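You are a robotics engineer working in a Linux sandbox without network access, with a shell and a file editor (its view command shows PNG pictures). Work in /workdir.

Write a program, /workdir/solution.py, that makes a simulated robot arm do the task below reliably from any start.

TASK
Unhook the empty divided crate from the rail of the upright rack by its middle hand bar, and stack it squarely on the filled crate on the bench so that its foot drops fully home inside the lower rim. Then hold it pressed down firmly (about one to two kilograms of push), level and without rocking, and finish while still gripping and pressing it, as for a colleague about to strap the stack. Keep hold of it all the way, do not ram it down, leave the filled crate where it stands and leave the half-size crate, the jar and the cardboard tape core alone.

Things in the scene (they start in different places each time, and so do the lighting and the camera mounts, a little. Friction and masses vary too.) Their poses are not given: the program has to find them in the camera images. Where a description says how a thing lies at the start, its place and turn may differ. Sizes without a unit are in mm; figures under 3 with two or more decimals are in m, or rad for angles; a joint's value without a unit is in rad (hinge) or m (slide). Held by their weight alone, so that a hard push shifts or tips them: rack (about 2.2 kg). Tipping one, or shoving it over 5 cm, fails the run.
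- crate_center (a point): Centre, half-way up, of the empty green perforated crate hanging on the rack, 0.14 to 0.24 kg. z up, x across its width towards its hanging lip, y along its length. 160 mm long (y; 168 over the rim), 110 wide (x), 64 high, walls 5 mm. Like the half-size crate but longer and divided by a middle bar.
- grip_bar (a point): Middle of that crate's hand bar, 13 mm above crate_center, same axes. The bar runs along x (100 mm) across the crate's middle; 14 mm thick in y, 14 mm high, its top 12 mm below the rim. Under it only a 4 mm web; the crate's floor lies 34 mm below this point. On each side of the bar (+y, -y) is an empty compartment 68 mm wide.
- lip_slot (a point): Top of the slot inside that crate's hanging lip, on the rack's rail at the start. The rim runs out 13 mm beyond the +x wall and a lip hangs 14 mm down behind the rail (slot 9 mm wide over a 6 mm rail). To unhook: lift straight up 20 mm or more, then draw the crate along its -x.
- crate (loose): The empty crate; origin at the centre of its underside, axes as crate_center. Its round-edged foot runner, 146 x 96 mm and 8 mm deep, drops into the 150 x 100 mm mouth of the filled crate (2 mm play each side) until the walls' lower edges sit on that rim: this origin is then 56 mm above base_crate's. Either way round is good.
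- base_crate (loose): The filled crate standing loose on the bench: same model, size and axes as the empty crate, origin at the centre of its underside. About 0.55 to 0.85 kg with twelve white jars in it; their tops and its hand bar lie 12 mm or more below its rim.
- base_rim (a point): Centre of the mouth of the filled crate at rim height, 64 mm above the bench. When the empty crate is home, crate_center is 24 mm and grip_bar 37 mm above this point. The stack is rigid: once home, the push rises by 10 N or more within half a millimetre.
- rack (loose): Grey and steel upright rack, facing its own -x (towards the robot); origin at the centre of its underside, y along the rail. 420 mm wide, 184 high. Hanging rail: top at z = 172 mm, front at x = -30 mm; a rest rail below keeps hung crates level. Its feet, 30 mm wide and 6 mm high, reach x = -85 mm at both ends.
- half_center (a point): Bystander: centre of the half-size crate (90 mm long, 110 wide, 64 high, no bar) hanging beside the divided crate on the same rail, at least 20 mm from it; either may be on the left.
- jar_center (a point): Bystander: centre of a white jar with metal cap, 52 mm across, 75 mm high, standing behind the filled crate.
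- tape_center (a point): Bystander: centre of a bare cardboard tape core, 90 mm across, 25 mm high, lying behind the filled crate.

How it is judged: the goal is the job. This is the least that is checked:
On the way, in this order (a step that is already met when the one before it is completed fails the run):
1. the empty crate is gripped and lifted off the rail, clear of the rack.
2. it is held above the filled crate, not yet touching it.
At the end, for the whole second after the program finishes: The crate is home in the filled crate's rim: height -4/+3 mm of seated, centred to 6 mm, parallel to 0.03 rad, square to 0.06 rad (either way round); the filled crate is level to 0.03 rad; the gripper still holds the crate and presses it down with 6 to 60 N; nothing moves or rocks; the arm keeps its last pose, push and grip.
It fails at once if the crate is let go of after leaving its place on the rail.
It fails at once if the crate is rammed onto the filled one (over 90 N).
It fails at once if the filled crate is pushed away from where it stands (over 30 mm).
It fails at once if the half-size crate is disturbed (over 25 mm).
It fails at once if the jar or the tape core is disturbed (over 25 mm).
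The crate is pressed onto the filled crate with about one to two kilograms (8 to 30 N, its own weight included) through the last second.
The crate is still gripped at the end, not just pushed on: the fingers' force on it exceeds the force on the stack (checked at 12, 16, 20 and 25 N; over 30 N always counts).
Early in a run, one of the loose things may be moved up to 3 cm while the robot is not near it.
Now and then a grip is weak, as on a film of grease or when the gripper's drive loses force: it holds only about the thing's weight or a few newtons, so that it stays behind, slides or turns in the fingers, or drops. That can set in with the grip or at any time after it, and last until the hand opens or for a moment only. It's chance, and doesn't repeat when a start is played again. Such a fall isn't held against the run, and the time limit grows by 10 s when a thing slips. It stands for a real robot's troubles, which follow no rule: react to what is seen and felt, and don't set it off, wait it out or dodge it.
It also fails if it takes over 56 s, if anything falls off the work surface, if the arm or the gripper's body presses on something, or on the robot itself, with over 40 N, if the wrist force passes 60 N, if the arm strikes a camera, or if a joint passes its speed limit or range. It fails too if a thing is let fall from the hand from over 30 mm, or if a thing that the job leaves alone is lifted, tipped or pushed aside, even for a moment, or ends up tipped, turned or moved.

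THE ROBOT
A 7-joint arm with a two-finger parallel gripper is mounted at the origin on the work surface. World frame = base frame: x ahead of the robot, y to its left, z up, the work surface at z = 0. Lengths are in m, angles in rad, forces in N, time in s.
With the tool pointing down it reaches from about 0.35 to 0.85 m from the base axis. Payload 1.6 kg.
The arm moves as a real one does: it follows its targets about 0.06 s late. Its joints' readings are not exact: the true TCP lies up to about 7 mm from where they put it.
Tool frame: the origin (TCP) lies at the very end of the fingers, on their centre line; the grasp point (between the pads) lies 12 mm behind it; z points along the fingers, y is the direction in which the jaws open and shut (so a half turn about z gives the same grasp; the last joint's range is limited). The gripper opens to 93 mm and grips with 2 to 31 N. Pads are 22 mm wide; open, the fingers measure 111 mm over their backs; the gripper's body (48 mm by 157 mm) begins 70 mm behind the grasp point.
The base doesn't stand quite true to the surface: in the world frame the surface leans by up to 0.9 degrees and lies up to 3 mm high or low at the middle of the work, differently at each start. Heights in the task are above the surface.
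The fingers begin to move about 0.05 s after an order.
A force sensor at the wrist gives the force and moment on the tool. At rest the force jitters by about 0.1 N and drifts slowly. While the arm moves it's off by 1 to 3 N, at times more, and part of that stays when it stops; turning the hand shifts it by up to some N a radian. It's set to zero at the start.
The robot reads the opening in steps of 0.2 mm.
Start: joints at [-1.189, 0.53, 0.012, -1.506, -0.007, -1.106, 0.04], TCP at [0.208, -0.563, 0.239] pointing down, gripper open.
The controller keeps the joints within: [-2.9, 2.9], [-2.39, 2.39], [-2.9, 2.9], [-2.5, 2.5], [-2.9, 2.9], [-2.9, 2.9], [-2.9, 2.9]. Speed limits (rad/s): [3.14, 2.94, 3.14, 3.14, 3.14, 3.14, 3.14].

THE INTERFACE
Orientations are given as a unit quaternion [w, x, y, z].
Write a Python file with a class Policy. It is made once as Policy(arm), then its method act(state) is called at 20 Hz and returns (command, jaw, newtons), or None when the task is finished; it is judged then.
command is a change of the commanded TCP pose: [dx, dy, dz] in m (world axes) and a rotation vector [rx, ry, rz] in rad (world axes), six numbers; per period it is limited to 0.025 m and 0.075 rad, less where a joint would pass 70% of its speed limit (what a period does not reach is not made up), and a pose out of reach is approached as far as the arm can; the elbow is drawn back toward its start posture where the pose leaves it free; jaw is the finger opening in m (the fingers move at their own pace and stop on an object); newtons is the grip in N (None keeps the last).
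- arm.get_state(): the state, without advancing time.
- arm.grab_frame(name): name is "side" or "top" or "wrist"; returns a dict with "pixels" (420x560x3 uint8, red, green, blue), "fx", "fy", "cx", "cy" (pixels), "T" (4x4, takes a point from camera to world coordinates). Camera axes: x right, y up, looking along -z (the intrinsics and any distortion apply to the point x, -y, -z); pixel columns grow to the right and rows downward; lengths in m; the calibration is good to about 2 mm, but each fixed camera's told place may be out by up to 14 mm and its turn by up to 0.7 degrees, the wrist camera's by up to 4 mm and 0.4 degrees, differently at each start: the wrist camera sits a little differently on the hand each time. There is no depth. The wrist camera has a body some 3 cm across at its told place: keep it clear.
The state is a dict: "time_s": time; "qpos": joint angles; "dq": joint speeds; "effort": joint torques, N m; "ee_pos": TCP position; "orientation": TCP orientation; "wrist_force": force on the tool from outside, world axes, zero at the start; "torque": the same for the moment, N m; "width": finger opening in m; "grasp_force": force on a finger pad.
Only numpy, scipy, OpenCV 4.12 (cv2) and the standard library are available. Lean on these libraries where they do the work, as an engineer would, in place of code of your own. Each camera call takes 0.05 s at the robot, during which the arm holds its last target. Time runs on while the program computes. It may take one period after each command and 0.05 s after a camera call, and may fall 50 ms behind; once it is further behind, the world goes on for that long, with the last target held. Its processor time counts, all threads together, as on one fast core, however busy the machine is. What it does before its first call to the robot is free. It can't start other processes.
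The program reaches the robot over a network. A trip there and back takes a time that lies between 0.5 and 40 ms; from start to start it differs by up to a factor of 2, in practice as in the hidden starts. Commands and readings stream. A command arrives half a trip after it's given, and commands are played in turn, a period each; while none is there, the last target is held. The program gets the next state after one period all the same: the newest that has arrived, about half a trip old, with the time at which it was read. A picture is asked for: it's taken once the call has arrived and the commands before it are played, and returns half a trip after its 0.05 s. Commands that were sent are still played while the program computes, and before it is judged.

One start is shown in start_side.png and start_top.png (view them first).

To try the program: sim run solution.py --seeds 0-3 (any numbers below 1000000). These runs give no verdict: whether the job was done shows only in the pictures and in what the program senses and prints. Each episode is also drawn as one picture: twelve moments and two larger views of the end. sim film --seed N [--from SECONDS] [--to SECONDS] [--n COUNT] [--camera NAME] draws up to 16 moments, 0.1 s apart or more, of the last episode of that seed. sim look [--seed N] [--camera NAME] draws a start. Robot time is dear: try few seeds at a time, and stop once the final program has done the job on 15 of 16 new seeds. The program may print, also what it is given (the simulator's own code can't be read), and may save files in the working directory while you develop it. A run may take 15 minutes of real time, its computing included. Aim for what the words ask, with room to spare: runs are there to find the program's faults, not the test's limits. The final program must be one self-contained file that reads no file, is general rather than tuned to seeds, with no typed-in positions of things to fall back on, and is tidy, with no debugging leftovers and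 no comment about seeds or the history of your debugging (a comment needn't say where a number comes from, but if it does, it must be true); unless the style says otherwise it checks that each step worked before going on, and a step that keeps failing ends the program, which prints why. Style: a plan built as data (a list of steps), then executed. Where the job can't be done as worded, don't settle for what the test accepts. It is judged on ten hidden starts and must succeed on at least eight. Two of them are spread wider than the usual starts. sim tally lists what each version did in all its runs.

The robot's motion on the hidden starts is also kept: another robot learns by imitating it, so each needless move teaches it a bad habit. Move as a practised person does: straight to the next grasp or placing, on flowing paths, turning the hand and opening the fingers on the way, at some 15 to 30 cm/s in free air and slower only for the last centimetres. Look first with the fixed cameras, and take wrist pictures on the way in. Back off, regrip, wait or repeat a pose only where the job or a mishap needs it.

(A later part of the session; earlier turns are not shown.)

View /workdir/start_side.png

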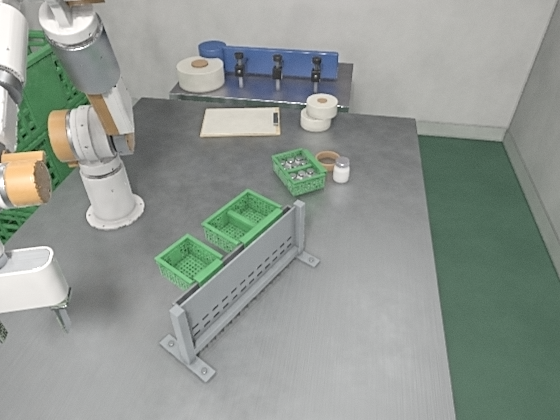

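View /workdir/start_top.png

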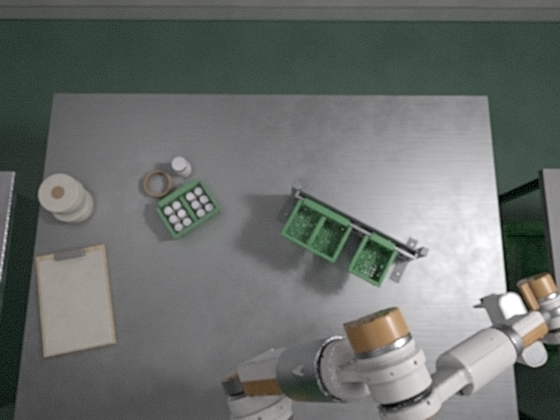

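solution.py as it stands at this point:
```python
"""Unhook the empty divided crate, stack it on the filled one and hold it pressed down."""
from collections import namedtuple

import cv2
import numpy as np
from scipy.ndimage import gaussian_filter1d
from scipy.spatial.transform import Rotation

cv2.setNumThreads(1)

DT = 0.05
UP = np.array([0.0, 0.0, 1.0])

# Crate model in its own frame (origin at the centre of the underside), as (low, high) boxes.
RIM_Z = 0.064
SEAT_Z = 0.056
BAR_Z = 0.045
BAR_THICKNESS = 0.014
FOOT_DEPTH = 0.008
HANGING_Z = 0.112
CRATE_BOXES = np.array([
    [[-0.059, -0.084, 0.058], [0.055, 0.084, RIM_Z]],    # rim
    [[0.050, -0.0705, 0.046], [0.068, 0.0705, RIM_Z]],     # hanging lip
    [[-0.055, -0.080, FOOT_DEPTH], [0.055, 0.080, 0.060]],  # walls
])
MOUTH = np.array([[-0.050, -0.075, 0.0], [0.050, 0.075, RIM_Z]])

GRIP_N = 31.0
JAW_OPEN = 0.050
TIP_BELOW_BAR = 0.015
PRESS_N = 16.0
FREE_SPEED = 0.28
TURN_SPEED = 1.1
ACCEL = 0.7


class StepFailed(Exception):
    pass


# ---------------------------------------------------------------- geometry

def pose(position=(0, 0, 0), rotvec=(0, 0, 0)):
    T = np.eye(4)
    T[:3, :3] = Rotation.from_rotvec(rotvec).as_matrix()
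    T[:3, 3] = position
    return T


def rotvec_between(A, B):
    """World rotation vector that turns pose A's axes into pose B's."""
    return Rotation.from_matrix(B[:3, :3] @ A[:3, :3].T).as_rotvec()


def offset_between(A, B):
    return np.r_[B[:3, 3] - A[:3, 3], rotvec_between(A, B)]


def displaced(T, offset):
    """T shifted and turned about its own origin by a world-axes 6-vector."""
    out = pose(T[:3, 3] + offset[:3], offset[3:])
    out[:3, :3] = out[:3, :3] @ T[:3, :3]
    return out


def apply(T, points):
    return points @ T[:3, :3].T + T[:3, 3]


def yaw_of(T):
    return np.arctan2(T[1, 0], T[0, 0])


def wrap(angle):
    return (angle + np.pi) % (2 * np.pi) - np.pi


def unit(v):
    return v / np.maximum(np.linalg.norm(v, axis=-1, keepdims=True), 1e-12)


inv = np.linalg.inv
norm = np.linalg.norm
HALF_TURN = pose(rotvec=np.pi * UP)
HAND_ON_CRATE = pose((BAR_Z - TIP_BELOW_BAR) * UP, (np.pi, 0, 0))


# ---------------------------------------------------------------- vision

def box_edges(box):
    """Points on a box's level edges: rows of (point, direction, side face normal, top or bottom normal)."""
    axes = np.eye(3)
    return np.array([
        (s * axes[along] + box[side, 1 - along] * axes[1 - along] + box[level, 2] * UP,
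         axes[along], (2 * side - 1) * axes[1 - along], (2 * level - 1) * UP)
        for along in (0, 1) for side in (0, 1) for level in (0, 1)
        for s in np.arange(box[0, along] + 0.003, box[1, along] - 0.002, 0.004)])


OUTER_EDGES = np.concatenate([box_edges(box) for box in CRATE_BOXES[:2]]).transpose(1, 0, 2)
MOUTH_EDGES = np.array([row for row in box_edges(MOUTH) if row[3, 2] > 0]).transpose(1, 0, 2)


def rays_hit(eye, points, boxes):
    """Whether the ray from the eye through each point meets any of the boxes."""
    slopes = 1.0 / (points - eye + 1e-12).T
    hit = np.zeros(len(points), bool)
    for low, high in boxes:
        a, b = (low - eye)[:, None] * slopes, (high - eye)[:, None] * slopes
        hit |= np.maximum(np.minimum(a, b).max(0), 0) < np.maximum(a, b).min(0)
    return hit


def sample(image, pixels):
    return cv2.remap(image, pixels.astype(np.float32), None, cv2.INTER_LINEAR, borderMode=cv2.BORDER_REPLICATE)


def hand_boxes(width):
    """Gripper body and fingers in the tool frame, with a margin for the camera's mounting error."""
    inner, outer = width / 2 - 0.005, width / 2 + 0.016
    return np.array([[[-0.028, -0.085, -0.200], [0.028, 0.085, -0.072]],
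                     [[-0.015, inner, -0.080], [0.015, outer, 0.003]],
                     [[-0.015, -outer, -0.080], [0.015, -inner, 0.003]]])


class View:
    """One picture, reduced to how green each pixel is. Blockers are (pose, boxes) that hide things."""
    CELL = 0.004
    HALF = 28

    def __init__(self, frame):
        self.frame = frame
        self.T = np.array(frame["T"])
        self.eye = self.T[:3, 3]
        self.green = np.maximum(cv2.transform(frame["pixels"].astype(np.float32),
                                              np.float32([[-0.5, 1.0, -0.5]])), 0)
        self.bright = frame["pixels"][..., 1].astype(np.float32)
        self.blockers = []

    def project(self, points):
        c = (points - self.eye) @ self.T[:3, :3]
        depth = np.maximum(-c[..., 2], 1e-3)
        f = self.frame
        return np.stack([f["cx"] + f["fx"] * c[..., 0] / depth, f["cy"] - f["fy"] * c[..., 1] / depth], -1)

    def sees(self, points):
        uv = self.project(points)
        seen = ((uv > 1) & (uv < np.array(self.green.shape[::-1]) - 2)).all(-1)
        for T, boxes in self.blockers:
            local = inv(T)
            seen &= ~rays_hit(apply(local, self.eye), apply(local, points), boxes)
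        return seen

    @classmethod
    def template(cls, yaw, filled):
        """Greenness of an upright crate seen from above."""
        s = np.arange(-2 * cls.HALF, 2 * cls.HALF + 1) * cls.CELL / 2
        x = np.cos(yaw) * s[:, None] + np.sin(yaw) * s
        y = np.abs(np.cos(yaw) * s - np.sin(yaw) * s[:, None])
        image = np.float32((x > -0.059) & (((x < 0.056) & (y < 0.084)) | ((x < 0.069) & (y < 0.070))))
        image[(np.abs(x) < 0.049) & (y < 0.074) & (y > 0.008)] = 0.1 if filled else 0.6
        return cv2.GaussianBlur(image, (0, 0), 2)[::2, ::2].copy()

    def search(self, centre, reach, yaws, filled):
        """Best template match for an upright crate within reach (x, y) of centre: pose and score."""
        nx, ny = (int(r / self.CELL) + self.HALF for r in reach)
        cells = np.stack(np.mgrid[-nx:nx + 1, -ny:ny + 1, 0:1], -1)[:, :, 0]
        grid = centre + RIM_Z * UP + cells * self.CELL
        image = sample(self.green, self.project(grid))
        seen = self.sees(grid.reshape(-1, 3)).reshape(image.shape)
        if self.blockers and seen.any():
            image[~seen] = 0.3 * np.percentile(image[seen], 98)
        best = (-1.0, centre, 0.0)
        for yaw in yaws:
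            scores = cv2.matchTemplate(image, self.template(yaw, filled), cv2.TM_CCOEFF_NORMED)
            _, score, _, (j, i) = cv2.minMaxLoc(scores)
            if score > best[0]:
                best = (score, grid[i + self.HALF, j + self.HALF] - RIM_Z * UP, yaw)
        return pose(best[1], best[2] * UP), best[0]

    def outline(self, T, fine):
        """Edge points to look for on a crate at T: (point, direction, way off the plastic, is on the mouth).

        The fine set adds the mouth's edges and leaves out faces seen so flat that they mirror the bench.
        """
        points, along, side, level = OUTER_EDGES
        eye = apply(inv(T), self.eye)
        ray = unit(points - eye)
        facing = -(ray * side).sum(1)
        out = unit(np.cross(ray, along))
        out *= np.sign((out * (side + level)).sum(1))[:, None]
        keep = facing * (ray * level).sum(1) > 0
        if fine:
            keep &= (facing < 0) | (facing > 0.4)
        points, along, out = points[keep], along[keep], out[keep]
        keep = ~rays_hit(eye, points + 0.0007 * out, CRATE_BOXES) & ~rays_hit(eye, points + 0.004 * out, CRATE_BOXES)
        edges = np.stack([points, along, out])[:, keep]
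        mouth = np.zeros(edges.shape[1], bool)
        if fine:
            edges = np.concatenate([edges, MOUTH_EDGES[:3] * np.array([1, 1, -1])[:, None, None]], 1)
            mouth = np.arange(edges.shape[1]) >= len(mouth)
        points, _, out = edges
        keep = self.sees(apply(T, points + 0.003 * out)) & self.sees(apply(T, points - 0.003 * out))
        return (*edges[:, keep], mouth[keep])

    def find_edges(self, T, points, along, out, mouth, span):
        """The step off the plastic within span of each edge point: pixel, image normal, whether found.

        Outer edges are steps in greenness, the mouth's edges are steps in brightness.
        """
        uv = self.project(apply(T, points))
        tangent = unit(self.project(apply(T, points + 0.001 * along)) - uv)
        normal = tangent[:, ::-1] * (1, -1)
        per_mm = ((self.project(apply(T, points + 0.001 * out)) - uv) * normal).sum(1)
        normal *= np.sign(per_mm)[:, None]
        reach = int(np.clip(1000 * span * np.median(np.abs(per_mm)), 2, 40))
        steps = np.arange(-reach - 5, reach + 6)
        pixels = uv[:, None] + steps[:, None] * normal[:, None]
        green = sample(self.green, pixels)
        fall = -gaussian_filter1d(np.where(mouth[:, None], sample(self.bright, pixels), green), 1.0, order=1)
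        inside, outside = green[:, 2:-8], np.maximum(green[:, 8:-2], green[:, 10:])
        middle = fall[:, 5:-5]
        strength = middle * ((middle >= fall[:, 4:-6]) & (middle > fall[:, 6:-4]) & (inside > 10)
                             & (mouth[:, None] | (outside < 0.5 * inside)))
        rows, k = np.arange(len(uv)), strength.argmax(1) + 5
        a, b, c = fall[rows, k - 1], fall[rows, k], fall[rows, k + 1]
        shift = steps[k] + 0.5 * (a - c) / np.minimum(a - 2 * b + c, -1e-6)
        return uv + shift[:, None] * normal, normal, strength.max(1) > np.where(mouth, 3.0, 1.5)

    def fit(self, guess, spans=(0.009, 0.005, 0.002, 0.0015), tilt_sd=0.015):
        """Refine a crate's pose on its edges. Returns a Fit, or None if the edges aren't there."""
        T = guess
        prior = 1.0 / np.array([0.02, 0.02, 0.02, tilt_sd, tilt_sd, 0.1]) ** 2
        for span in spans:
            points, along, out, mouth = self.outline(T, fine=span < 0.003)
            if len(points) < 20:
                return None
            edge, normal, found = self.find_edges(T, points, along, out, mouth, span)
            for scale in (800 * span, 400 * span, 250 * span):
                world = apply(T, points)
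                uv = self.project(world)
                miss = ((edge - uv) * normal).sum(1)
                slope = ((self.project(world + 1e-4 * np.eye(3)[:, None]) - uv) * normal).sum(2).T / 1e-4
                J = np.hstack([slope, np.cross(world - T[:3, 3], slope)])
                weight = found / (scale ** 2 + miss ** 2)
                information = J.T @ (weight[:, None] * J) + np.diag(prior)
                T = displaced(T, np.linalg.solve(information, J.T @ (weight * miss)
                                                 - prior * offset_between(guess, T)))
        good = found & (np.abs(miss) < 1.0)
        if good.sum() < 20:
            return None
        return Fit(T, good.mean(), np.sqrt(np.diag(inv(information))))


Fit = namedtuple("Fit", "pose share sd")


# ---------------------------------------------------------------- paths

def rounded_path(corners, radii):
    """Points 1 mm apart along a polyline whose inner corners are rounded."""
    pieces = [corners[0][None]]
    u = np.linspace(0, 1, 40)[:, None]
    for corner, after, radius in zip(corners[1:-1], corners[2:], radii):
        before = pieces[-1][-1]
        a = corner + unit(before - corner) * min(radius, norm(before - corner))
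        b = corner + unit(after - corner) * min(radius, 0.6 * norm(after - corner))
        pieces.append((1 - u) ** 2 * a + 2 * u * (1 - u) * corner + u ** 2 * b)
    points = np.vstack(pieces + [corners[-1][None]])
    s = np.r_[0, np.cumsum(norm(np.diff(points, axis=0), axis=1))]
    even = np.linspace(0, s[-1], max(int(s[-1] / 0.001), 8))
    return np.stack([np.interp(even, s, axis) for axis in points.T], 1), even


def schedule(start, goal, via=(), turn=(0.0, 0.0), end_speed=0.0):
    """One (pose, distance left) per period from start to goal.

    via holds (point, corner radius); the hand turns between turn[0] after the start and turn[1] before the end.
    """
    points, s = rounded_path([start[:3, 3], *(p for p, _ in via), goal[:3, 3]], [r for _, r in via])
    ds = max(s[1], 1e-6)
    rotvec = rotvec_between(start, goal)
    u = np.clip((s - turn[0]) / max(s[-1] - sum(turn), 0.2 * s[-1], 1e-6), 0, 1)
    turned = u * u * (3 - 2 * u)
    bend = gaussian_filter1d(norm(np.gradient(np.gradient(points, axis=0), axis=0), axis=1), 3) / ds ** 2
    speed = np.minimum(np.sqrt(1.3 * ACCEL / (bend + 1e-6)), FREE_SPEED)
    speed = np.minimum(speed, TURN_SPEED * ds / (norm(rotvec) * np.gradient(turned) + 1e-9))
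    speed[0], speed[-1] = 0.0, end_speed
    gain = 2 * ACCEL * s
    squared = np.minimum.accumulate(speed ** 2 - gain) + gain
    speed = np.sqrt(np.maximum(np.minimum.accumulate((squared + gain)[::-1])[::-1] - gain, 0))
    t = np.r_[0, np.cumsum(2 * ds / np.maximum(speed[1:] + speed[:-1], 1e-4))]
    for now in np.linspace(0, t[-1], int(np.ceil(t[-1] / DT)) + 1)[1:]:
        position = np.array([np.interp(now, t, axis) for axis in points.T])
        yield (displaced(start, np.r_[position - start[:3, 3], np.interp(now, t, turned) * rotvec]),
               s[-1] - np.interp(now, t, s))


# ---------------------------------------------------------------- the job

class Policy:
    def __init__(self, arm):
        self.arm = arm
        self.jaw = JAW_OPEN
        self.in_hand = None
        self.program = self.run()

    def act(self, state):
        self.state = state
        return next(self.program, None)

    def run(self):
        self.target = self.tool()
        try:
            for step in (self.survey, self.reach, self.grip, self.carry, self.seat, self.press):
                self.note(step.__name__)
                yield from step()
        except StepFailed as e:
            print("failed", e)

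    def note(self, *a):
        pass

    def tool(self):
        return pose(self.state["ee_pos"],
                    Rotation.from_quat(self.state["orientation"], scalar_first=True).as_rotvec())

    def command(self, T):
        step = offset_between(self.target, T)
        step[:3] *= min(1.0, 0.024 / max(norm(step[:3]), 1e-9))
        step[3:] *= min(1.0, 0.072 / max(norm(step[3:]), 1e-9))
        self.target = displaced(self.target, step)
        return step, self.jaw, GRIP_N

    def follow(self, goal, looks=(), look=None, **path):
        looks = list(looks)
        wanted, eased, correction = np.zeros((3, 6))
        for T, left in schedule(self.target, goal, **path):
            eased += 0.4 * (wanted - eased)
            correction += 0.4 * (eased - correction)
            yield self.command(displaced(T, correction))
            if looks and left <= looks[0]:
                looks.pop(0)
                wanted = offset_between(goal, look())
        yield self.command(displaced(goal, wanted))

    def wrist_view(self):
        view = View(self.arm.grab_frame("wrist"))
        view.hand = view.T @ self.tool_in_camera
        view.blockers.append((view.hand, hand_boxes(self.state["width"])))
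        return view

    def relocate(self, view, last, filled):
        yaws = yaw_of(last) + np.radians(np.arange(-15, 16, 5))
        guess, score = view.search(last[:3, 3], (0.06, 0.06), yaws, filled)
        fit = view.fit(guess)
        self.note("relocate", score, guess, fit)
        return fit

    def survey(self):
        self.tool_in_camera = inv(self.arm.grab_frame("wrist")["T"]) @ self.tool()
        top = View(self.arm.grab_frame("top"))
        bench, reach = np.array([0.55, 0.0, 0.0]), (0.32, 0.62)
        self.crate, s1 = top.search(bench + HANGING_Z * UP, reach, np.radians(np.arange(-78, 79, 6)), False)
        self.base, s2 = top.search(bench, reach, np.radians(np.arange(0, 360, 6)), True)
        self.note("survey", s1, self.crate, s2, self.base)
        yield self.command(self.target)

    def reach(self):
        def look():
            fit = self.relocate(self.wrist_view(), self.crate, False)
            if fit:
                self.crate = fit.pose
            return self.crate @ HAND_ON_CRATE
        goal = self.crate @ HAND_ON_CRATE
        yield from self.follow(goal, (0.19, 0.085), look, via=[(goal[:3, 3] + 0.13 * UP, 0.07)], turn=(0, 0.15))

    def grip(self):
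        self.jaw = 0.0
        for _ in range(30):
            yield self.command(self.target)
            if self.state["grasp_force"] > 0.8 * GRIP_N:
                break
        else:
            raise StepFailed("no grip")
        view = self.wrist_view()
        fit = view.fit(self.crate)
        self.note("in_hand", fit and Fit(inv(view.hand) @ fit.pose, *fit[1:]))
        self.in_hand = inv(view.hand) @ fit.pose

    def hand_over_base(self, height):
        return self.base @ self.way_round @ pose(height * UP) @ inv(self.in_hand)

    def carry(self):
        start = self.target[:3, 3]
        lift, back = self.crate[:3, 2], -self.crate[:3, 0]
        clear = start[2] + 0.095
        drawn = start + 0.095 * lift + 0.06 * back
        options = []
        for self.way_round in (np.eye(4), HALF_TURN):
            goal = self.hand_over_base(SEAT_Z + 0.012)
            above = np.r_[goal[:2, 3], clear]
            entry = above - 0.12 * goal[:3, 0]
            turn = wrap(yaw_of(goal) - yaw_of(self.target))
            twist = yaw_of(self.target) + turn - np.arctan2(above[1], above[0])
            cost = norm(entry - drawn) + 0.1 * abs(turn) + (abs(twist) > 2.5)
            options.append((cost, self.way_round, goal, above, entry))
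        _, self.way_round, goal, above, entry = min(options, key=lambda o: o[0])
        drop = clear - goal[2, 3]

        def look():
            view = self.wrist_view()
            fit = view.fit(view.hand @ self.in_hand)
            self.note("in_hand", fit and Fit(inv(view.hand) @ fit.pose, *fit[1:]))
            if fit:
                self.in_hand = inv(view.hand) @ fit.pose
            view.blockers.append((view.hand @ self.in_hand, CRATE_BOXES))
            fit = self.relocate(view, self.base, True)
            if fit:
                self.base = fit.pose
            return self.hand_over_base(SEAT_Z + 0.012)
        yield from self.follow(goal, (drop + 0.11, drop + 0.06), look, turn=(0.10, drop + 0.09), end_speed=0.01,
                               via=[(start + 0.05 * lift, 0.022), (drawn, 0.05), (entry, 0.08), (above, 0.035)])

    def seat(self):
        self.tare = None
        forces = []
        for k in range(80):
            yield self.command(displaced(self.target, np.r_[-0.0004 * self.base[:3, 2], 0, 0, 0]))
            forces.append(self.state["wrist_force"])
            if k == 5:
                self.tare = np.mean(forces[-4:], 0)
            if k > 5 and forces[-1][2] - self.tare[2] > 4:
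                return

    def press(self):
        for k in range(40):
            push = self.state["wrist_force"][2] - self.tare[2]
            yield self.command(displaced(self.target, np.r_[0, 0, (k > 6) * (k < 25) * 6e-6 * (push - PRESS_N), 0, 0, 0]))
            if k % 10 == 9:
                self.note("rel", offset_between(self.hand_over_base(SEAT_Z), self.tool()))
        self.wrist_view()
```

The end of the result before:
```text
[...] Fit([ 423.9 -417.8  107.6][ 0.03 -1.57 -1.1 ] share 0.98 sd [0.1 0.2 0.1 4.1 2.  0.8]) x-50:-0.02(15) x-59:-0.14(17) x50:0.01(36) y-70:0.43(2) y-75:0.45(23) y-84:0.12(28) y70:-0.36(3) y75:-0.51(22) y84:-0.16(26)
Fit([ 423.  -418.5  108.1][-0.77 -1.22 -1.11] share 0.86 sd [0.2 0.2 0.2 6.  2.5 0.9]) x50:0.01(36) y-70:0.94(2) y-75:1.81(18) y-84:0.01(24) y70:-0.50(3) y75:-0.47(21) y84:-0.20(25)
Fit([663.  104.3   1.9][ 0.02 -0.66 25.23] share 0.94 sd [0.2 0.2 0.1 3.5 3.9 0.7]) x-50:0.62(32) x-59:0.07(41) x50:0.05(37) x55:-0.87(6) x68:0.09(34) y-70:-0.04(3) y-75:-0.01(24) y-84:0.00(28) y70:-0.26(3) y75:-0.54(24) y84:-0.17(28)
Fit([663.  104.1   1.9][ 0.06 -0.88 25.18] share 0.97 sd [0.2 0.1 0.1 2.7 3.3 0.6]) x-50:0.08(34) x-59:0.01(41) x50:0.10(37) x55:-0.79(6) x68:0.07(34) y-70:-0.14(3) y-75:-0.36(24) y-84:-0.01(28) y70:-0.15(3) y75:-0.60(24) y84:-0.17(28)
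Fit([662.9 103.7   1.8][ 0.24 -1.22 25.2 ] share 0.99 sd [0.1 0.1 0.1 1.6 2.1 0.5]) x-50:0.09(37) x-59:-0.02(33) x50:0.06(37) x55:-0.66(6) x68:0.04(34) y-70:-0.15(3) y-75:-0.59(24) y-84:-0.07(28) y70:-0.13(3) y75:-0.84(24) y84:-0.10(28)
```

```bash
cd /workdir; python3 - <<'E'
s=open('solution.py').read()
s=s.replace('''            edges = np.concatenate([edges, MOUTH_EDGES[:3] * np.array([1, 1, -1])[:, None, None]], 1)
''','''            points, along, side, _ = MOUTH_EDGES
            wall_hidden = ((eye - points) * side).sum(1) > 0.005
            edges = np.concatenate([edges, np.stack([points, along, -side])[:, wall_hidden]], 1)
''')
a=s.index('    inner, outer = width');b=s.index('class View')
s=s[:a]+'''    inner = width / 2 - 0.005
    finger = np.array([[[-0.015, inner, -0.080], [0.015, inner + 0.021, 0.003]],
                       [[-0.017, inner, -0.100], [0.017, inner + 0.058, -0.070]]])
    body = [[[-0.027, -0.085, -0.200], [0.027, 0.085, -0.088]]]
    return np.concatenate([body, finger, np.sort(finger * (1, -1, 1), axis=1)])


'''+s[b:]
s=s.replace('''        view = View(self.arm.grab_frame("wrist"))
''','''        view = View(self.arm.grab_frame("wrist"))
        view.T[:] = view.T @ self.camera_trim
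''').replace('''        self.in_hand = None
''','''        self.in_hand = None
        self.camera_trim = np.eye(4)
''')
s=s.replace('''            fit = self.relocate(self.wrist_view(), self.crate, False)
            if fit:
                self.crate = fit.pose
''','''            view = self.wrist_view()
            fit = self.relocate(view, self.crate, False)
            if fit:
                self.crate, self.seen_from = fit.pose, view.eye
''').replace('(0.19, 0.085)','(0.19, 0.10)')
s=s.replace('''        self.jaw = 0.0
        for _''','''        view = self.wrist_view()
        fit = view.fit(self.crate)
        drift = fit.pose[:3, 3] - self.crate[:3, 3]
        travel = view.eye - self.seen_from
        trim = np.cross(travel, drift) / (travel @ travel)
        self.note("drift", np.r_[drift, trim])
        self.camera_trim = pose(rotvec=view.T[:3, :3].T @ trim)
        self.crate = fit.pose
        self.in_hand = inv(view.hand) @ fit.pose
        self.jaw = 0.0
        for _''')
s=s.replace('''        view = self.wrist_view()
        fit = view.fit(self.crate)
        self.note("in_hand", fit and Fit(inv(view.hand) @ fit.pose, *fit[1:]))
        self.in_hand = inv(view.hand) @ fit.pose

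''','\n').replace('SEAT_Z + 0.012','SEAT_Z + 0.017').replace('end_speed=0.01','end_speed=0.02')
a=s.index('    def seat')
s=s[:a]+'''    def wrench(self):
        return np.r_[self.state["wrist_force"], self.state["torque"]]

    def load(self):
        force, moment = np.split(self.wrench() - self.tare, 2)
        moment = moment + np.cross((0.18 + 0.022) * UP, force)
        return force, np.cross(UP, moment) / max(force[2], 3.0)

    def height(self):
        return self.tool()[2, 3] - self.hand_over_base(SEAT_Z)[2, 3]

    def seat(self):
        readings = []
        for k in range(6):
            yield self.command(displaced(self.target, np.r_[-0.0008 * UP, 0, 0, 0]))
            readings.append(self.wrench())
        self.tare = np.mean(readings[1:], 0)
        for k in range(80):
            force, centre = self.load()
            self.note("  ", self.height() * 1000, force, centre * 1000)
            if force[2] > 3:
                return
            give = 6e-5 * (force - np.clip(force, -0.5, 0.5))
            yield self.command(displaced(self.target, np.r_[give[:2], -0.0006, 0, 0, 0]))

    def press(self):
        for k in range(50):
            force, centre = self.load()
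            if k % 4 == 0:
                self.note("  ", self.height() * 1000, force, centre * 1000, offset_between(self.hand_over_base(SEAT_Z), self.target))
            give = 5e-5 * (force - np.clip(force, -0.5, 0.5))
            turn = 0.08 * np.cross(centre - np.clip(centre, -0.005, 0.005), UP)
            step = np.r_[give[:2], 2e-5 * (force[2] - PRESS_N), turn]
            step[:3] += np.cross(turn, 0.022 * UP)
            yield self.command(displaced(self.target, step * (k < 30)))
        self.wrist_view()
'''
open('solution.py','w').write(s)
E
cat solution.py devtail.py > dev.py; sim run dev.py --seeds 0-3
```

```text
seed 0: ran (13.06 s, 0.05 s of it while the program computed)
  peaks (forces smoothed over 0.04 s; joint_speed as a share of its limit): {'wrist_N': 14.0, 'joint_speed': 0.24}
  printed:
    0.00 survey
    0.00 survey 0.919 [534. 212. 112.][ 0.  0. 18.] 0.939 [ 678. -140.    0.][  0.   0. -60.]
    0.23 reach
    3.18 relocate 0.788 [522. 216. 112.][ 0.  0. 18.] Fit([521.6 217.6 118.5][ 0.8  -1.09 16.91] share 0.82 sd [0.1 0.1 0.1 1.7 2.6 0.7])
    3.60 relocate 0.771 [521.6 217.6 118.5][ 0.    0.   16.91] Fit([519.1 217.5 116.2][ 1.01 -0.2  16.93] share 0.98 sd [0.2 0.1 0.1 3.8 3.1 1. ])
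    4.27 grip
    4.27 drift [  0.4  -1.3   1.  -10.7  -3.6  -0.6]
    4.59 carry
    6.69 in_hand Fit([-0.8  0.6 30.1][179.92   0.18   0.13] share 0.55 sd [0.1 0.2 0.1 2.5 3.8 1.2])
    6.69 relocate 0.704 [ 670. -128.    0.][  0.   0. -55.] Fit([ 672.7 -130.4   -0.2][  0.61   0.88 -57.58] share 0.97 sd [0.3 0.3 0.2 5.4 6.4 0.9])
    6.91 in_hand Fit([-1.1  0.6 30.1][179.81   0.2    0.16] share 0.53 sd [0.1 0.1 0.1 2.5 3.8 1.2])
    6.91 relocate 0.732 [ 672.7 -130.4   -0.2][  0.     0.   -57.58] Fit([ 673.4 -130.9    0.2][  0.5    0.47 -57.63] share 0.97 sd [0.4 0.4 0.3 8.1 8.8 1.8])
    8.03 seat
    8.32    14.850 [-0.06 -0.5   0.06] [ 2.54 35.33 -0.  ]
    8.38    13.928 [-0.   -0.17 -0.48] [-1.93 11.47  0.  ]
    8.43    12.904 [-0.03 -0.08 -0.17] [ 2.19  3.85 -0.  ]
    8.47    11.935 [-0.2  -0.06  0.03] [12.27  3.41 -0.  ]
    8.53    11.061 [-0.22  0.26 -0.33] [ 11.71 -18.56   0.  ]
    8.57    10.280 [ 0.01 -0.09 -0.42] [-0.23  5.83  0.  ]
    8.62    9.577 [ 0.06 -0.32 -0.41] [-7.8  20.71  0.  ]
    8.68    8.935 [-0.08 -0.11 -0.47] [ 3.49  4.17 -0.  ]
    8.72    8.315 [ 0.25  0.08 -0.18] [-17.6   -5.77   0.  ]
    8.78    7.708 [ 0.59 -0.02 -0.33] [-41.27   2.1    0.  ]
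    8.82    7.094 [-0.08  0.1  -0.5 ] [ 4.8  -7.31  0.  ]
    8.88    6.470 [-0.09 -0.12 -0.57] [ 7.73  8.74 -0.  ]
    8.93    5.857 [-0.18 -0.04  0.03] [ 9.   2.9 -0. ]
    8.97    5.239 [-0.01 -0.38 -0.07] [-0.33 22.57  0.  ]
    9.03    4.625 [-0.05 -0.08  0.  ] [ 1.4   4.59 -0.  ]
    9.07    4.015 [-0.09 -0.13 -0.07] [ 3.27  8.14 -0.  ]
    9.12    3.425 [-0.33  0.18  0.95] [ 29.09 -10.82   0.  ]
    9.18    3.137 [-2.19  1.21  7.76] [26.67 -7.94  0.  ]
    9.18 press
    9.18    3.137 [-2.19  1.21  7.76] [26.67 -7.94  0.  ] [-0.  -0.2  2.  -0.  -0.   0. ]
    9.38    3.114 [-1.14  1.13  9.87] [-3.98 -8.89  0.  ] [-0.5  0.   1.6 -1.  -3.3  0. ]
    9.57    3.058 [-1.89  1.24 12.56] [-1.03 -7.29  0.  ] [-0.7  0.1  1.1 -2.1 -3.3  0. ]
    9.78    3.045 [-1.7   0.99 13.19] [-0.29 -4.75  0.  ] [-0.9  0.3  0.9 -2.8 -3.3  0. ]
    9.97    3.025 [-1.54  1.05 13.68] [-2.7  -7.07  0.  ] [-1.1  0.4  0.7 -3.2 -3.   0. ]
    10.18    3.017 [-1.23  0.85 14.35] [-6.48 -3.68  0.  ] [-1.3  0.5  0.5 -3.7 -3.   0. ]
    10.38    3.024 [-1.01  0.79 14.7 ] [-6.89 -4.11  0.  ] [-1.5  0.6  0.4 -4.  -2.8  0. ]
    10.57    3.014 [-2.23  1.   15.98] [-0.95 -2.66  0.  ] [-1.6  0.6  0.3 -4.  -2.2  0. ]
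    10.78    3.033 [-0.51  0.69 14.39] [-8.26 -3.81  0.  ] [-1.7  0.7  0.3 -4.  -2.2  0. ]
    10.97    3.039 [-0.71  0.36 14.73] [-6.9   0.97  0.  ] [-1.7  0.7  0.3 -4.  -2.2  0. ]
    11.18    3.037 [-0.88  0.52 14.55] [-4.19 -1.22  0.  ] [-1.7  0.7  0.3 -4.  -2.2  0. ]
    11.38    3.040 [-0.78  0.42 14.56] [-6.03  0.04  0.  ] [-1.7  0.7  0.3 -4.  -2.2  0. ]
    11.57    3.044 [-0.83  0.59 14.83] [-5.32 -2.06  0.  ] [-1.7  0.7  0.3 -4.  -2.2  0. ]
    /workdir/logs/1799214423596.pkl
seed 1: ran (11.98 s, 0.05 s of it while the program computed)
  peaks (forces smoothed over 0.04 s; joint_speed as a share of its limit): {'wrist_N': 13.45, 'joint_speed': 0.34}
  printed:
    0.00 survey
    0.00 survey 0.956 [ 446. -220.  112.][0. 0. 6.] 0.932 [630. 156.   0.][  0.   0. 162.]
    0.23 reach
    1.82 relocate 0.849 [ 466. -232.  112.][0. 0. 6.] Fit([ 464.7 -234.   113.5][-0.32 -0.2   8.11] share 0.97 sd [0.1 0.1 0.1 1.7 2.4 0.7])
    2.24 relocate 0.851 [ 464.7 -234.   113.5][0.   0.   8.11] Fit([ 463.  -233.   111.9][ 0.08 -0.13  8.22] share 0.97 sd [0.2 0.1 0.1 3.6 2.5 1. ])
    2.91 grip
    2.91 drift [-0.9 -0.7  0.4 -5.8  8.4  0.1]
    3.23 carry
    5.47 in_hand Fit([-1.6 -3.3 31.1][-179.84   -0.44    0.01] share 0.70 sd [0.1 0.1 0.1 3.1 2.3 0.9])
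    5.47 relocate 0.692 [642. 152.   0.][  0.   0. 162.] Fit([641.3 153.3  -3.1][ -0.05  -0.95 160.05] share 0.99 sd [ 0.4  0.7  0.8 12.6  6.9  1.4])
    5.79 in_hand Fit([-1.6 -3.2 31.2][-179.87   -0.39    0.02] share 0.69 sd [0.1 0.1 0.1 3.1 2.3 0.9])
    5.79 relocate 0.635 [641.3 153.3  -3.1][  0.     0.   160.05] Fit([641.3 153.7  -3.2][  0.03  -0.81 160.09] share 1.00 sd [ 0.4  0.4  0.4 10.3  7.   1.7])
    6.86 seat
    7.16    15.246 [-0.    0.11 -0.2 ] [ 2.44 -7.46  0.  ]
    7.21    14.152 [-0.07 -0.38 -0.15] [ 7.73 25.86 -0.  ]
    7.26    13.039 [-0.04 -0.37 -0.16] [ 3.93 26.67 -0.  ]
    7.31    12.047 [-0.05 -0.23  0.22] [ 4.88 15.71 -0.  ]
    7.36    11.236 [-0.34 -0.35  0.2 ] [23.11 24.43 -0.  ]
    7.41    10.561 [-0.01 -0.52  0.13] [ 4.63 34.02 -0.  ]
    7.46    9.965 [ 0.17 -0.38  0.37] [-10.83  24.88   0.  ]
    7.51    9.407 [-0.18 -0.44  0.21] [13.59 31.55 -0.  ]
    7.56    8.857 [-0.02 -0.35 -0.03] [ 4.96 25.1  -0.  ]
    7.61    8.279 [-0.05 -0.11 -0.04] [ 6.13  9.31 -0.  ]
    7.66    7.721 [-0.04 -0.53  0.83] [25.84 37.64 -0.  ]
    7.71    7.200 [ 1.08 -0.4   0.91] [-17.4   23.78   0.  ]
    7.76    6.669 [ 1.32 -0.99  1.  ] [-12.11  56.37   0.  ]
    7.81    6.126 [ 1.58 -0.5   0.87] [-11.28  10.11   0.  ]
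    7.86    5.519 [ 1.74 -0.79  0.49] [-8.8  23.54  0.  ]
    7.91    4.863 [ 1.92 -0.91  0.55] [-13.7   24.11   0.  ]
    7.96    4.192 [ 2.   -0.89  0.4 ] [-6.28 19.29  0.  ]
    8.01    3.498 [ 1.72 -0.71  0.71] [ 6.48  6.16 -0.  ]
    8.06    2.819 [ 1.61 -0.5   0.76] [18.59 -9.7   0.  ]
    8.11    2.242 [ 2.21 -1.66  3.18] [-25.2   77.89   0.  ]
    8.11 press
    8.11    2.242 [ 2.21 -1.66  3.18] [-25.2   77.89   0.  ] [ 0.8 -0.2  0.8 -0.   0.  -0. ]
    8.31    1.799 [-1.49 -0.65 10.5 ] [ 4.22 -1.91  0.  ] [ 1.  -0.7  0.  13.5  4.7  0. ]
    8.51    1.802 [-1.24 -0.46 12.37] [ 2.79 -6.38  0.  ] [ 0.8 -0.7 -0.3 13.3  4.7  0. ]
    8.71    1.790 [-0.97 -0.48 11.79] [ 0.61 -6.19  0.  ] [ 0.7 -0.7 -0.6 12.4  4.7 -0. ]
    8.91    1.774 [-1.34 -0.5  13.11] [ 1.14 -4.56  0.  ] [ 0.6 -0.7 -0.9 11.7  4.7 -0. ]
    9.11    1.767 [-1.1  -0.64 13.97] [-2.7  -1.43  0.  ] [ 0.4 -0.7 -1.1 11.7  4.7 -0. ]
    9.31    1.766 [-1.14 -0.33 14.52] [-2.42 -5.09  0.  ] [ 0.2 -0.7 -1.2 11.7  4.7 -0. ]
    9.51    1.762 [-1.08 -0.46 14.73] [-1.55 -3.64  0.  ] [ 0.1 -0.7 -1.3 11.6  4.7 -0. ]
    9.71    1.753 [-1.17 -0.39 15.2 ] [-2.61 -4.71  0.  ] [ 0.1 -0.7 -1.4 11.6  4.8 -0. ]
    9.91    1.749 [-1.25 -0.59 15.33] [-3.41 -2.54  0.  ] [ 0.1 -0.7 -1.4 11.6  4.8 -0. ]
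    10.11    1.747 [-1.7  -0.39 15.66] [ 1.36 -5.19  0.  ] [ 0.1 -0.7 -1.4 11.6  4.8 -0. ]
    10.31    1.754 [-1.68 -0.4  15.36] [-0.55 -5.49  0.  ] [ 0.1 -0.7 -1.4 11.6  4.8 -0. ]
    10.51    1.743 [-1.47 -0.45 15.63] [-4.54 -4.88  0.  ] [ 0.1 -0.7 -1.4 11.6  4.8 -0. ]
    /workdir/logs/1799214424241.pkl
seed 2: ran (12.67 s, 0.07 s of it while the program computed)
  peaks (forces smoothed over 0.04 s; joint_speed as a share of its limit): {'wrist_N': 9.94, 'joint_speed': 0.2}
  printed:
    0.00 survey
    0.00 survey 0.895 [610. 224. 112.][  0.   0. -36.] 0.935 [ 682. -148.    0.][  0.   0. -48.]
    0.25 reach
    3.35 relocate 0.731 [594. 232. 112.][  0.   0. -36.] Fit([593.9 234.8 112.6][  0.68   0.79 -37.72] share 0.95 sd [0.1 0.2 0.2 2.2 1.8 1.2])
    3.77 relocate 0.735 [593.9 234.8 112.6][  0.     0.   -37.72] Fit([592.4 234.1 111.7][  0.8    0.49 -37.99] share 0.88 sd [0.1 0.2 0.1 4.4 2.6 1.1])
    4.43 grip
    4.43 drift [  0.   -1.3   1.2 -11.1  -0.1  -0.1]
    4.75 carry
    6.70 in_hand Fit([-0.1 -0.1 29.8][-179.48   -0.37    0.13] share 0.89 sd [0.1 0.2 0.1 3.3 2.6 0.9])
    6.70 relocate 0.675 [ 670. -144.    0.][  0.   0. -48.] Fit([ 674.4 -147.1   -3.8][  0.55  -0.28 -47.07] share 1.00 sd [ 0.5  0.5  0.2  9.9 10.8  1.1])
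    6.97 in_hand Fit([ 0.   0.  29.9][-179.7    -0.22    0.09] share 0.89 sd [0.1 0.2 0.1 3.3 2.5 0.9])
    6.97 relocate 0.718 [ 674.4 -147.1   -3.8][  0.     0.   -47.07] Fit([ 675.6 -147.2   -4. ][  0.43  -0.31 -47.21] share 0.96 sd [ 0.5  0.5  0.3 10.3 10.   2.2])
    8.04 seat
    8.34    15.369 [-0.1  -0.05  0.03] [ 5.28  4.33 -0.  ]
    8.39    14.255 [ 0.32 -0.11 -0.36] [-23.25   7.46   0.  ]
    8.44    13.054 [ 0.33 -0.59 -0.28] [-25.33  40.31   0.  ]
    8.49    11.971 [ 0.33 -0.41 -0.41] [-25.98  25.52   0.  ]
    8.54    11.082 [ 0.21 -0.01 -0.23] [-16.85   1.31   0.  ]
    8.59    10.335 [ 0.18 -0.27 -0.61] [-12.56  19.18   0.  ]
    8.64    9.698 [ 0.2  -0.62 -0.24] [-16.45  40.11   0.  ]
    8.69    9.108 [-0.18 -0.37 -0.18] [10.73 25.92 -0.  ]
    8.74    8.578 [-0.79  0.06  1.46] [29.09 11.76 -0.  ]
    8.79    8.153 [-2.25  0.25  4.38] [60.47 10.09 -0.  ]
    8.79 press
    8.79    8.153 [-2.25  0.25  4.38] [60.47 10.09 -0.  ] [-0.2 -0.   6.8  0.   0.  -0. ]
    8.99    7.175 [-1.39  1.67  7.52] [ 41.36 -22.78   0.  ] [ -1.1   0.1   6.2  -1.1 -13.8   0. ]
    9.19    6.599 [0.51 2.44 6.99] [ 15.79 -30.88   0.  ] [ -1.2   0.5   5.4  -5.5 -19.4   0. ]
    9.39    4.471 [1.79 1.01 0.38] [-28.92  10.47   0.  ] [ -1.2   1.    4.5 -11.6 -22.    0.1]
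    9.59    3.383 [0.4  0.32 0.76] [ 5.55 43.08 -0.  ] [ -1.    1.    3.3  -8.  -18.7   0.1]
    9.79    2.803 [-0.14  1.03  1.4 ] [-23.92  11.87   0.  ] [ -0.8   0.7   2.1   3.9 -10.7  -0. ]
    9.99    2.194 [-3.69  2.08 10.36] [ 3.3  1.8 -0. ] [-0.9  0.9  1.3  6.1 -6.8 -0. ]
    10.19    2.174 [-3.43  1.98 11.06] [ 3.44  5.13 -0.  ] [-1.6  1.3  0.8  6.1 -7.  -0. ]
    10.39    2.172 [-2.51  1.58 10.83] [-3.24  1.64  0.  ] [-1.8  1.5  0.6  6.1 -7.  -0. ]
    10.59    2.183 [-2.57  1.32 11.02] [-2.74  6.72  0.  ] [-1.8  1.5  0.6  6.1 -7.  -0. ]
    10.79    2.179 [-2.67  1.39 10.86] [-1.    5.21  0.  ] [-1.8  1.5  0.6  6.1 -7.  -0. ]
    10.99    2.178 [-2.24  1.33 10.79] [-8.58  6.1   0.  ] [-1.8  1.5  0.6  6.1 -7.  -0. ]
    11.19    2.179 [-2.49  1.27 10.83] [-4.27  7.08  0.  ] [-1.8  1.5  0.6  6.1 -7.  -0. ]
    /workdir/logs/1799214426396.pkl
seed 3: ran (11.92 s, 0.05 s of it while the program computed)
  peaks (forces smoothed over 0.04 s; joint_speed as a share of its limit): {'wrist_N': 13.77, 'joint_speed': 0.27}
  printed:
    0.00 survey
    0.00 survey 0.961 [ 418. -428.  112.][0. 0. 0.] 0.936 [658.  84.   0.][ 0.  0. 24.]
    0.24 reach
    1.49 relocate 0.839 [ 422. -420.  112.][0. 0. 0.] Fit([ 424.9 -419.6  109.4][-0.07 -1.53 -1.12] share 0.96 sd [0.1 0.1 0.1 1.6 2.4 0.8])
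    1.98 relocate 0.834 [ 424.9 -419.6  109.4][ 0.    0.   -1.12] Fit([ 423.6 -417.4  107.4][ 0.61 -1.54 -1.15] share 0.98 sd [0.1 0.2 0.1 4.1 2.1 0.8])
    2.66 grip
    2.66 drift [-1.2 -0.7  0.2 -6.3 10.4  0.1]
    2.99 carry
    5.44 in_hand Fit([-1.3 -0.3 31. ][-179.89   -0.16    0.03] share 0.97 sd [0.1 0.1 0.1 2.8 1.9 0.8])
    5.44 relocate 0.630 [662. 100.   0.][ 0.  0. 24.] Fit([661.  100.2   0.6][ 0.05 -0.2  25.29] share 1.00 sd [ 0.5  0.7  0.8 13.3  9.1  1.3])
    5.72 in_hand Fit([-1.3 -0.3 31. ][-179.94   -0.15    0.02] share 0.97 sd [0.1 0.1 0.1 2.8 1.9 0.8])
    5.72 relocate 0.743 [661.  100.2   0.6][ 0.    0.   25.29] Fit([660.4 100.8   1.1][-0.03 -0.08 25.33] share 0.97 sd [0.3 0.4 0.3 8.  7.  1.7])
    6.79 seat
    7.09    15.048 [0.3  0.01 0.25] [-18.71  -2.11   0.  ]
    7.14    13.863 [ 0.01  0.25 -0.38] [ -2.   -16.34   0.  ]
    7.19    12.651 [-0.25  0.06 -0.16] [18.25 -3.53  0.  ]
    7.24    11.601 [ 0.26  0.17 -0.23] [-15.42 -10.93   0.  ]
    7.29    10.771 [-0.36 -0.1  -0.22] [23.52  7.54 -0.  ]
    7.34    10.101 [-0.06  0.02  0.21] [ 6.44 -0.62  0.  ]
    7.39    9.527 [-0.11  0.1   0.01] [ 7.81 -6.5   0.  ]
    7.44    8.968 [-0.15  0.23 -0.01] [  9.96 -15.18   0.  ]
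    7.49    8.399 [-0.05 -0.01  0.06] [ 3.89  2.69 -0.  ]
    7.54    7.805 [0.06 0.08 0.08] [-2.4  -5.65  0.  ]
    7.59    7.194 [-0.19 -0.06 -0.04] [14.14  4.05 -0.  ]
    7.64    6.566 [-0.27  0.02 -0.08] [18.63 -1.27  0.  ]
    7.69    5.943 [-0.27  0.07 -0.15] [20.47 -5.05  0.  ]
    7.74    5.318 [-0.01 -0.03 -0.02] [ 3.96  3.3  -0.  ]
    7.79    4.712 [-0.18  0.02 -0.11] [13.64  0.24 -0.  ]
    7.84    4.105 [-0.18  0.02  0.03] [14.44  0.02 -0.  ]
    7.89    3.494 [-0.19  0.24  0.08] [ 11.77 -15.77   0.  ]
    7.94    2.898 [-0.3   0.08  0.2 ] [22.75 -3.96  0.  ]
    7.99    2.301 [-0.12  0.12  0.22] [ 9.25 -8.47  0.  ]
    8.04    1.823 [-1.13 -0.09  3.79] [35.71 29.48 -0.  ]
    8.04 press
    8.04    1.823 [-1.13 -0.09  3.79] [35.71 29.48 -0.  ] [-0.  -0.   0.8  0.  -0.   0. ]
    8.24    1.214 [-2.65 -0.08  8.11] [32.79 19.74 -0.  ] [-0.5 -0.2  0.   7.7 -9.3 -0. ]
    8.44    0.965 [-1.03  0.84  8.81] [ 9.97 -3.58  0.  ] [ -1.   -0.3  -0.6  10.4 -17.7   0. ]
    8.64    0.975 [-0.26  0.5   7.48] [ 0.63  0.55 -0.  ] [ -1.   -0.2  -1.2  10.4 -18.    0. ]
    8.84    0.932 [-1.59  0.63 12.33] [ 1.46 -0.03  0.  ] [ -1.   -0.2  -1.7  10.4 -17.3   0. ]
    9.04    0.925 [-0.57  0.73 12.48] [-1.34 -0.88  0.  ] [ -1.2  -0.1  -2.   10.4 -17.3   0. ]
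    9.24    0.912 [-1.1   0.58 13.78] [-0.21  1.16  0.  ] [ -1.3  -0.1  -2.2  10.4 -17.3   0. ]
    9.44    0.899 [-0.96  0.62 14.36] [-2.95 -0.01  0.  ] [ -1.4  -0.1  -2.4  10.4 -17.3   0. ]
    9.64    0.903 [-1.13  0.78 14.63] [-0.66 -1.94  0.  ] [ -1.4  -0.1  -2.4  10.4 -17.3   0. ]
    9.84    0.893 [-1.22  0.59 14.92] [-2.54  0.78  0.  ] [ -1.4  -0.1  -2.4  10.4 -17.3   0. ]
    10.04    0.893 [-1.47  0.6  15.03] [-2.    0.09  0.  ] [ -1.4  -0.1  -2.4  10.4 -17.3   0. ]
    10.24    0.888 [-1.42  0.48 15.22] [-5.33  1.6   0.  ] [ -1.4  -0.1  -2.4  10.4 -17.3   0. ]
    10.44    0.875 [-1.74  0.46 15.08] [-1.46  1.58  0.  ] [ -1.4  -0.1  -2.4  10.4 -17.3   0. ]
    /workdir/logs/1799214424332.pkl
seed 0 drawn, picture: /workdir/pics/film_19_0.png
seed 1 drawn, picture: /workdir/pics/film_19_1.png
seed 2 drawn, picture: /workdir/pics/film_19_2.png
seed 3 drawn, picture: /workdir/pics/film_19_3.png
4 run
```

```bash
cd /workdir; cat > bundle.py <<'E'
import pickle,glob,numpy as np,cv2
from dev import *
from dev import _fmt
from scipy.optimize import least_squares
log,fr,notes=pickle.load(open(sorted(glob.glob('logs/*.pkl'))[0],'rb'))
st=fr[0][1];H=pose(st['ee_pos'],Rotation.from_quat(st['orientation'],scalar_first=True).as_rotvec());tc=inv(fr[0][2]['T'])@H
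def obs(f,T,w,filled):
    v=View(f);h=v.T@tc;v.blockers.append((h,hand_boxes(w)))
    g,s=v.search(T[:3,3],(.05,.05),yaw_of(T)+np.radians([-5,0,5]),filled);f=v.fit(g)
    p,al,out,mo=v.outline(f.pose,True);e,n,ok=v.find_edges(f.pose,p,al,out,mo,.002)
    return v,p[ok],e[ok],n[ok],mo[ok],f.pose
sets=[]
for k in (0,1):
  log,fr,c,b=pickle.load(open('probe/p%d.pkl'%k,'rb'))
  O=[(int(i>5),)+obs(fr[i],pose([o[1],o[2],.112*(i<6)],o[3]*UP),.05,i>5) for i in (1,2,3,4,5,6,7,8,9) for o in [c if i<6 else b]]
  sets.append(O)
for f in sorted(glob.glob('logs/*.pkl'))[1:5]:
  log,fr,notes=pickle.load(open(f,'rb'));T=[n[1][2] for n in notes if n[1][0]=='relocate'][1]
  sets.append([(0,)+obs(fr[i][2],T,.05,False) for i in (2,3,4)])
for free in ([],[0],[1],[4],[0,1,4],[0,1,2,3,4]):
 print('free',free)
 for O in sets:
  P0={o[0]:o[-1] for o in O}
  def fn(x):
    q=np.zeros(5);q[free]=x[18:];r=[]
    for j,v,p,e,n,mo,_ in O:
        w=apply(displaced(P0[j],x[6*j:6*j+6]),p);c=apply(inv(v.T@pose(x[12:15],x[15:18])),w);u=np.c_[c[:,0],-c[:,1]]/-c[:,2:]
        u=u*(1+q[0]*(u*u).sum(1))[:,None]*v.frame['fx']*(1+q[1])+[v.frame['cx']+q[2],v.frame['cy']+q[3]]
        r.append(((e-u)*n).sum(1)+q[4]*~mo)
    return np.r_[np.concatenate(r),x[:12]*10,x[12:15]*300,x[15:18]*30,q[2:4]*.1]
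  s=least_squares(fn,np.zeros(18+len(free)),loss='soft_l1',f_scale=.3,x_scale='jac')
  print('  cost %.1f'%s.cost,np.array2string(s.x[18:],precision=4),(s.x[12:18]*1000).round(1))
E
python3 bundle.py
```

```text
free []
  cost 36.5 [] [ -3.5   0.3  -0.2   1.4 -23.2   8.8]
  cost 20.7 [] [ -0.1   0.6   0.1  -8.1 -11.3   9.4]
  cost 14.7 [] [ -0.3   5.5  -0.8  -5.6 -20.5  12.2]
  cost 11.8 [] [ 5.8  0.8  0.2 -9.8 -8.2  9.4]
  cost 7.3 [] [ -0.2   0.2   0.5 -10.3 -10.3  11.9]
  cost 27.5 [] [  0.2  -0.7  -1.5   3.3 -14.   14.1]
free [0]
  cost 36.2 [0.0044] [ -3.6   0.3  -0.2   1.8 -23.    8.8]
  cost 20.6 [-0.0013] [ -0.1   0.6   0.1  -8.2 -11.2   9.2]
  cost 13.8 [0.007] [ -0.    0.8  -0.3  -5.4 -19.3  11.7]
  cost 11.2 [0.0045] [ 4.8  0.9  0.2 -9.5 -8.1 10.1]
  cost 6.1 [0.0052] [ -0.4  -0.7  -0.1 -10.3  -9.2  11.3]
  cost 27.0 [0.0091] [  0.4  -0.6  -0.9   3.1 -12.2  13.9]
free [1]
  cost 32.9 [-0.0126] [ -3.    0.7  -0.1  -2.1 -22.9   7.8]
  cost 20.2 [-0.0031] [ -0.3   0.7   0.1  -8.9 -11.9   9.5]
  cost 14.4 [-0.0043] [ -0.4   3.5  -3.   -6.5 -19.8  12.4]
  cost 11.4 [-0.003] [  6.1   0.7   0.2 -10.6  -8.8   9.2]
  cost 7.1 [-0.0016] [ -0.3   0.5   0.6 -10.6 -10.8  12.2]
  cost 22.7 [-0.0119] [ -0.1  -0.6 -31.9   2.9 -15.7  16.3]
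free [4]
  cost 35.6 [0.1943] [ -2.5   0.2  -0.2   1.8 -22.1   7.5]
  cost 20.6 [-0.0347] [ -0.1   0.7   0.1  -8.2 -11.2   9.4]
  cost 14.7 [0.039] [ -0.3   6.5  -0.8  -5.5 -20.2  12.3]
  cost 11.8 [0.0304] [ 5.5  0.8  0.2 -9.9 -8.3  9.6]
  cost 7.0 [-0.1236] [  0.1   0.1   0.3 -10.4 -10.   11.5]
  cost 22.3 [0.934] [  0.   -0.5 -17.6   5.  -13.5  17.4]
free [0, 1, 4]
  cost 32.3 [ 0.0059 -0.0127  0.025 ] [ -3.2   0.5  -0.1  -1.4 -22.7   7.7]
  cost 18.6 [-0.0033 -0.0097 -0.3644] [ -0.5   1.7   0.1 -11.9 -12.1   9.1]
  cost 13.3 [ 0.0085 -0.0053 -0.0026] [ -0.2   0.5  -0.9  -6.2 -18.4  12. ]
  cost 10.5 [ 0.0018 -0.0085 -0.3008] [  8.3   0.8   0.2 -11.1  -8.8   8. ]
  cost 5.2 [ 0.0016 -0.0085 -0.4296] [  0.8   0.5   0.  -11.8 -11.6  11.7]
  cost 22.2 [ 0.0023 -0.0024  0.7321] [  0.1  -0.5 -17.9   4.5 -13.7  16.9]
free [0, 1, 2, 3, 4]
  cost 30.7 [-0.0015 -0.0105  1.2422  3.1928  0.3903] [ -2.    0.3  -0.2  -9.2 -24.9   5.7]
  cost 18.6 [-0.0045 -0.01    0.3951  0.2409 -0.3544] [ -0.6   1.7   0.1 -12.7 -13.3   9. ]
  cost 11.7 [ 0.0085  0.0002 -2.8191  5.0562  0.7537] [ -0.    0.3  -0.7 -20.6  -7.3  11.7]
  cost 9.8 [ 0.004   0.0009 -1.683   2.8431  0.5449] [  1.1   0.5   0.1 -17.9  -3.5  12.6]
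  cost 5.2 [ 0.0019 -0.0078 -0.3386  0.2984 -0.3745] [  0.7   0.4   0.  -12.6 -10.2  11.6]
  cost 22.2 [ 0.007   0.0003 -1.3047  0.2463  0.7974] [  0.   -0.5 -14.9   3.9  -8.9  16.7]
```

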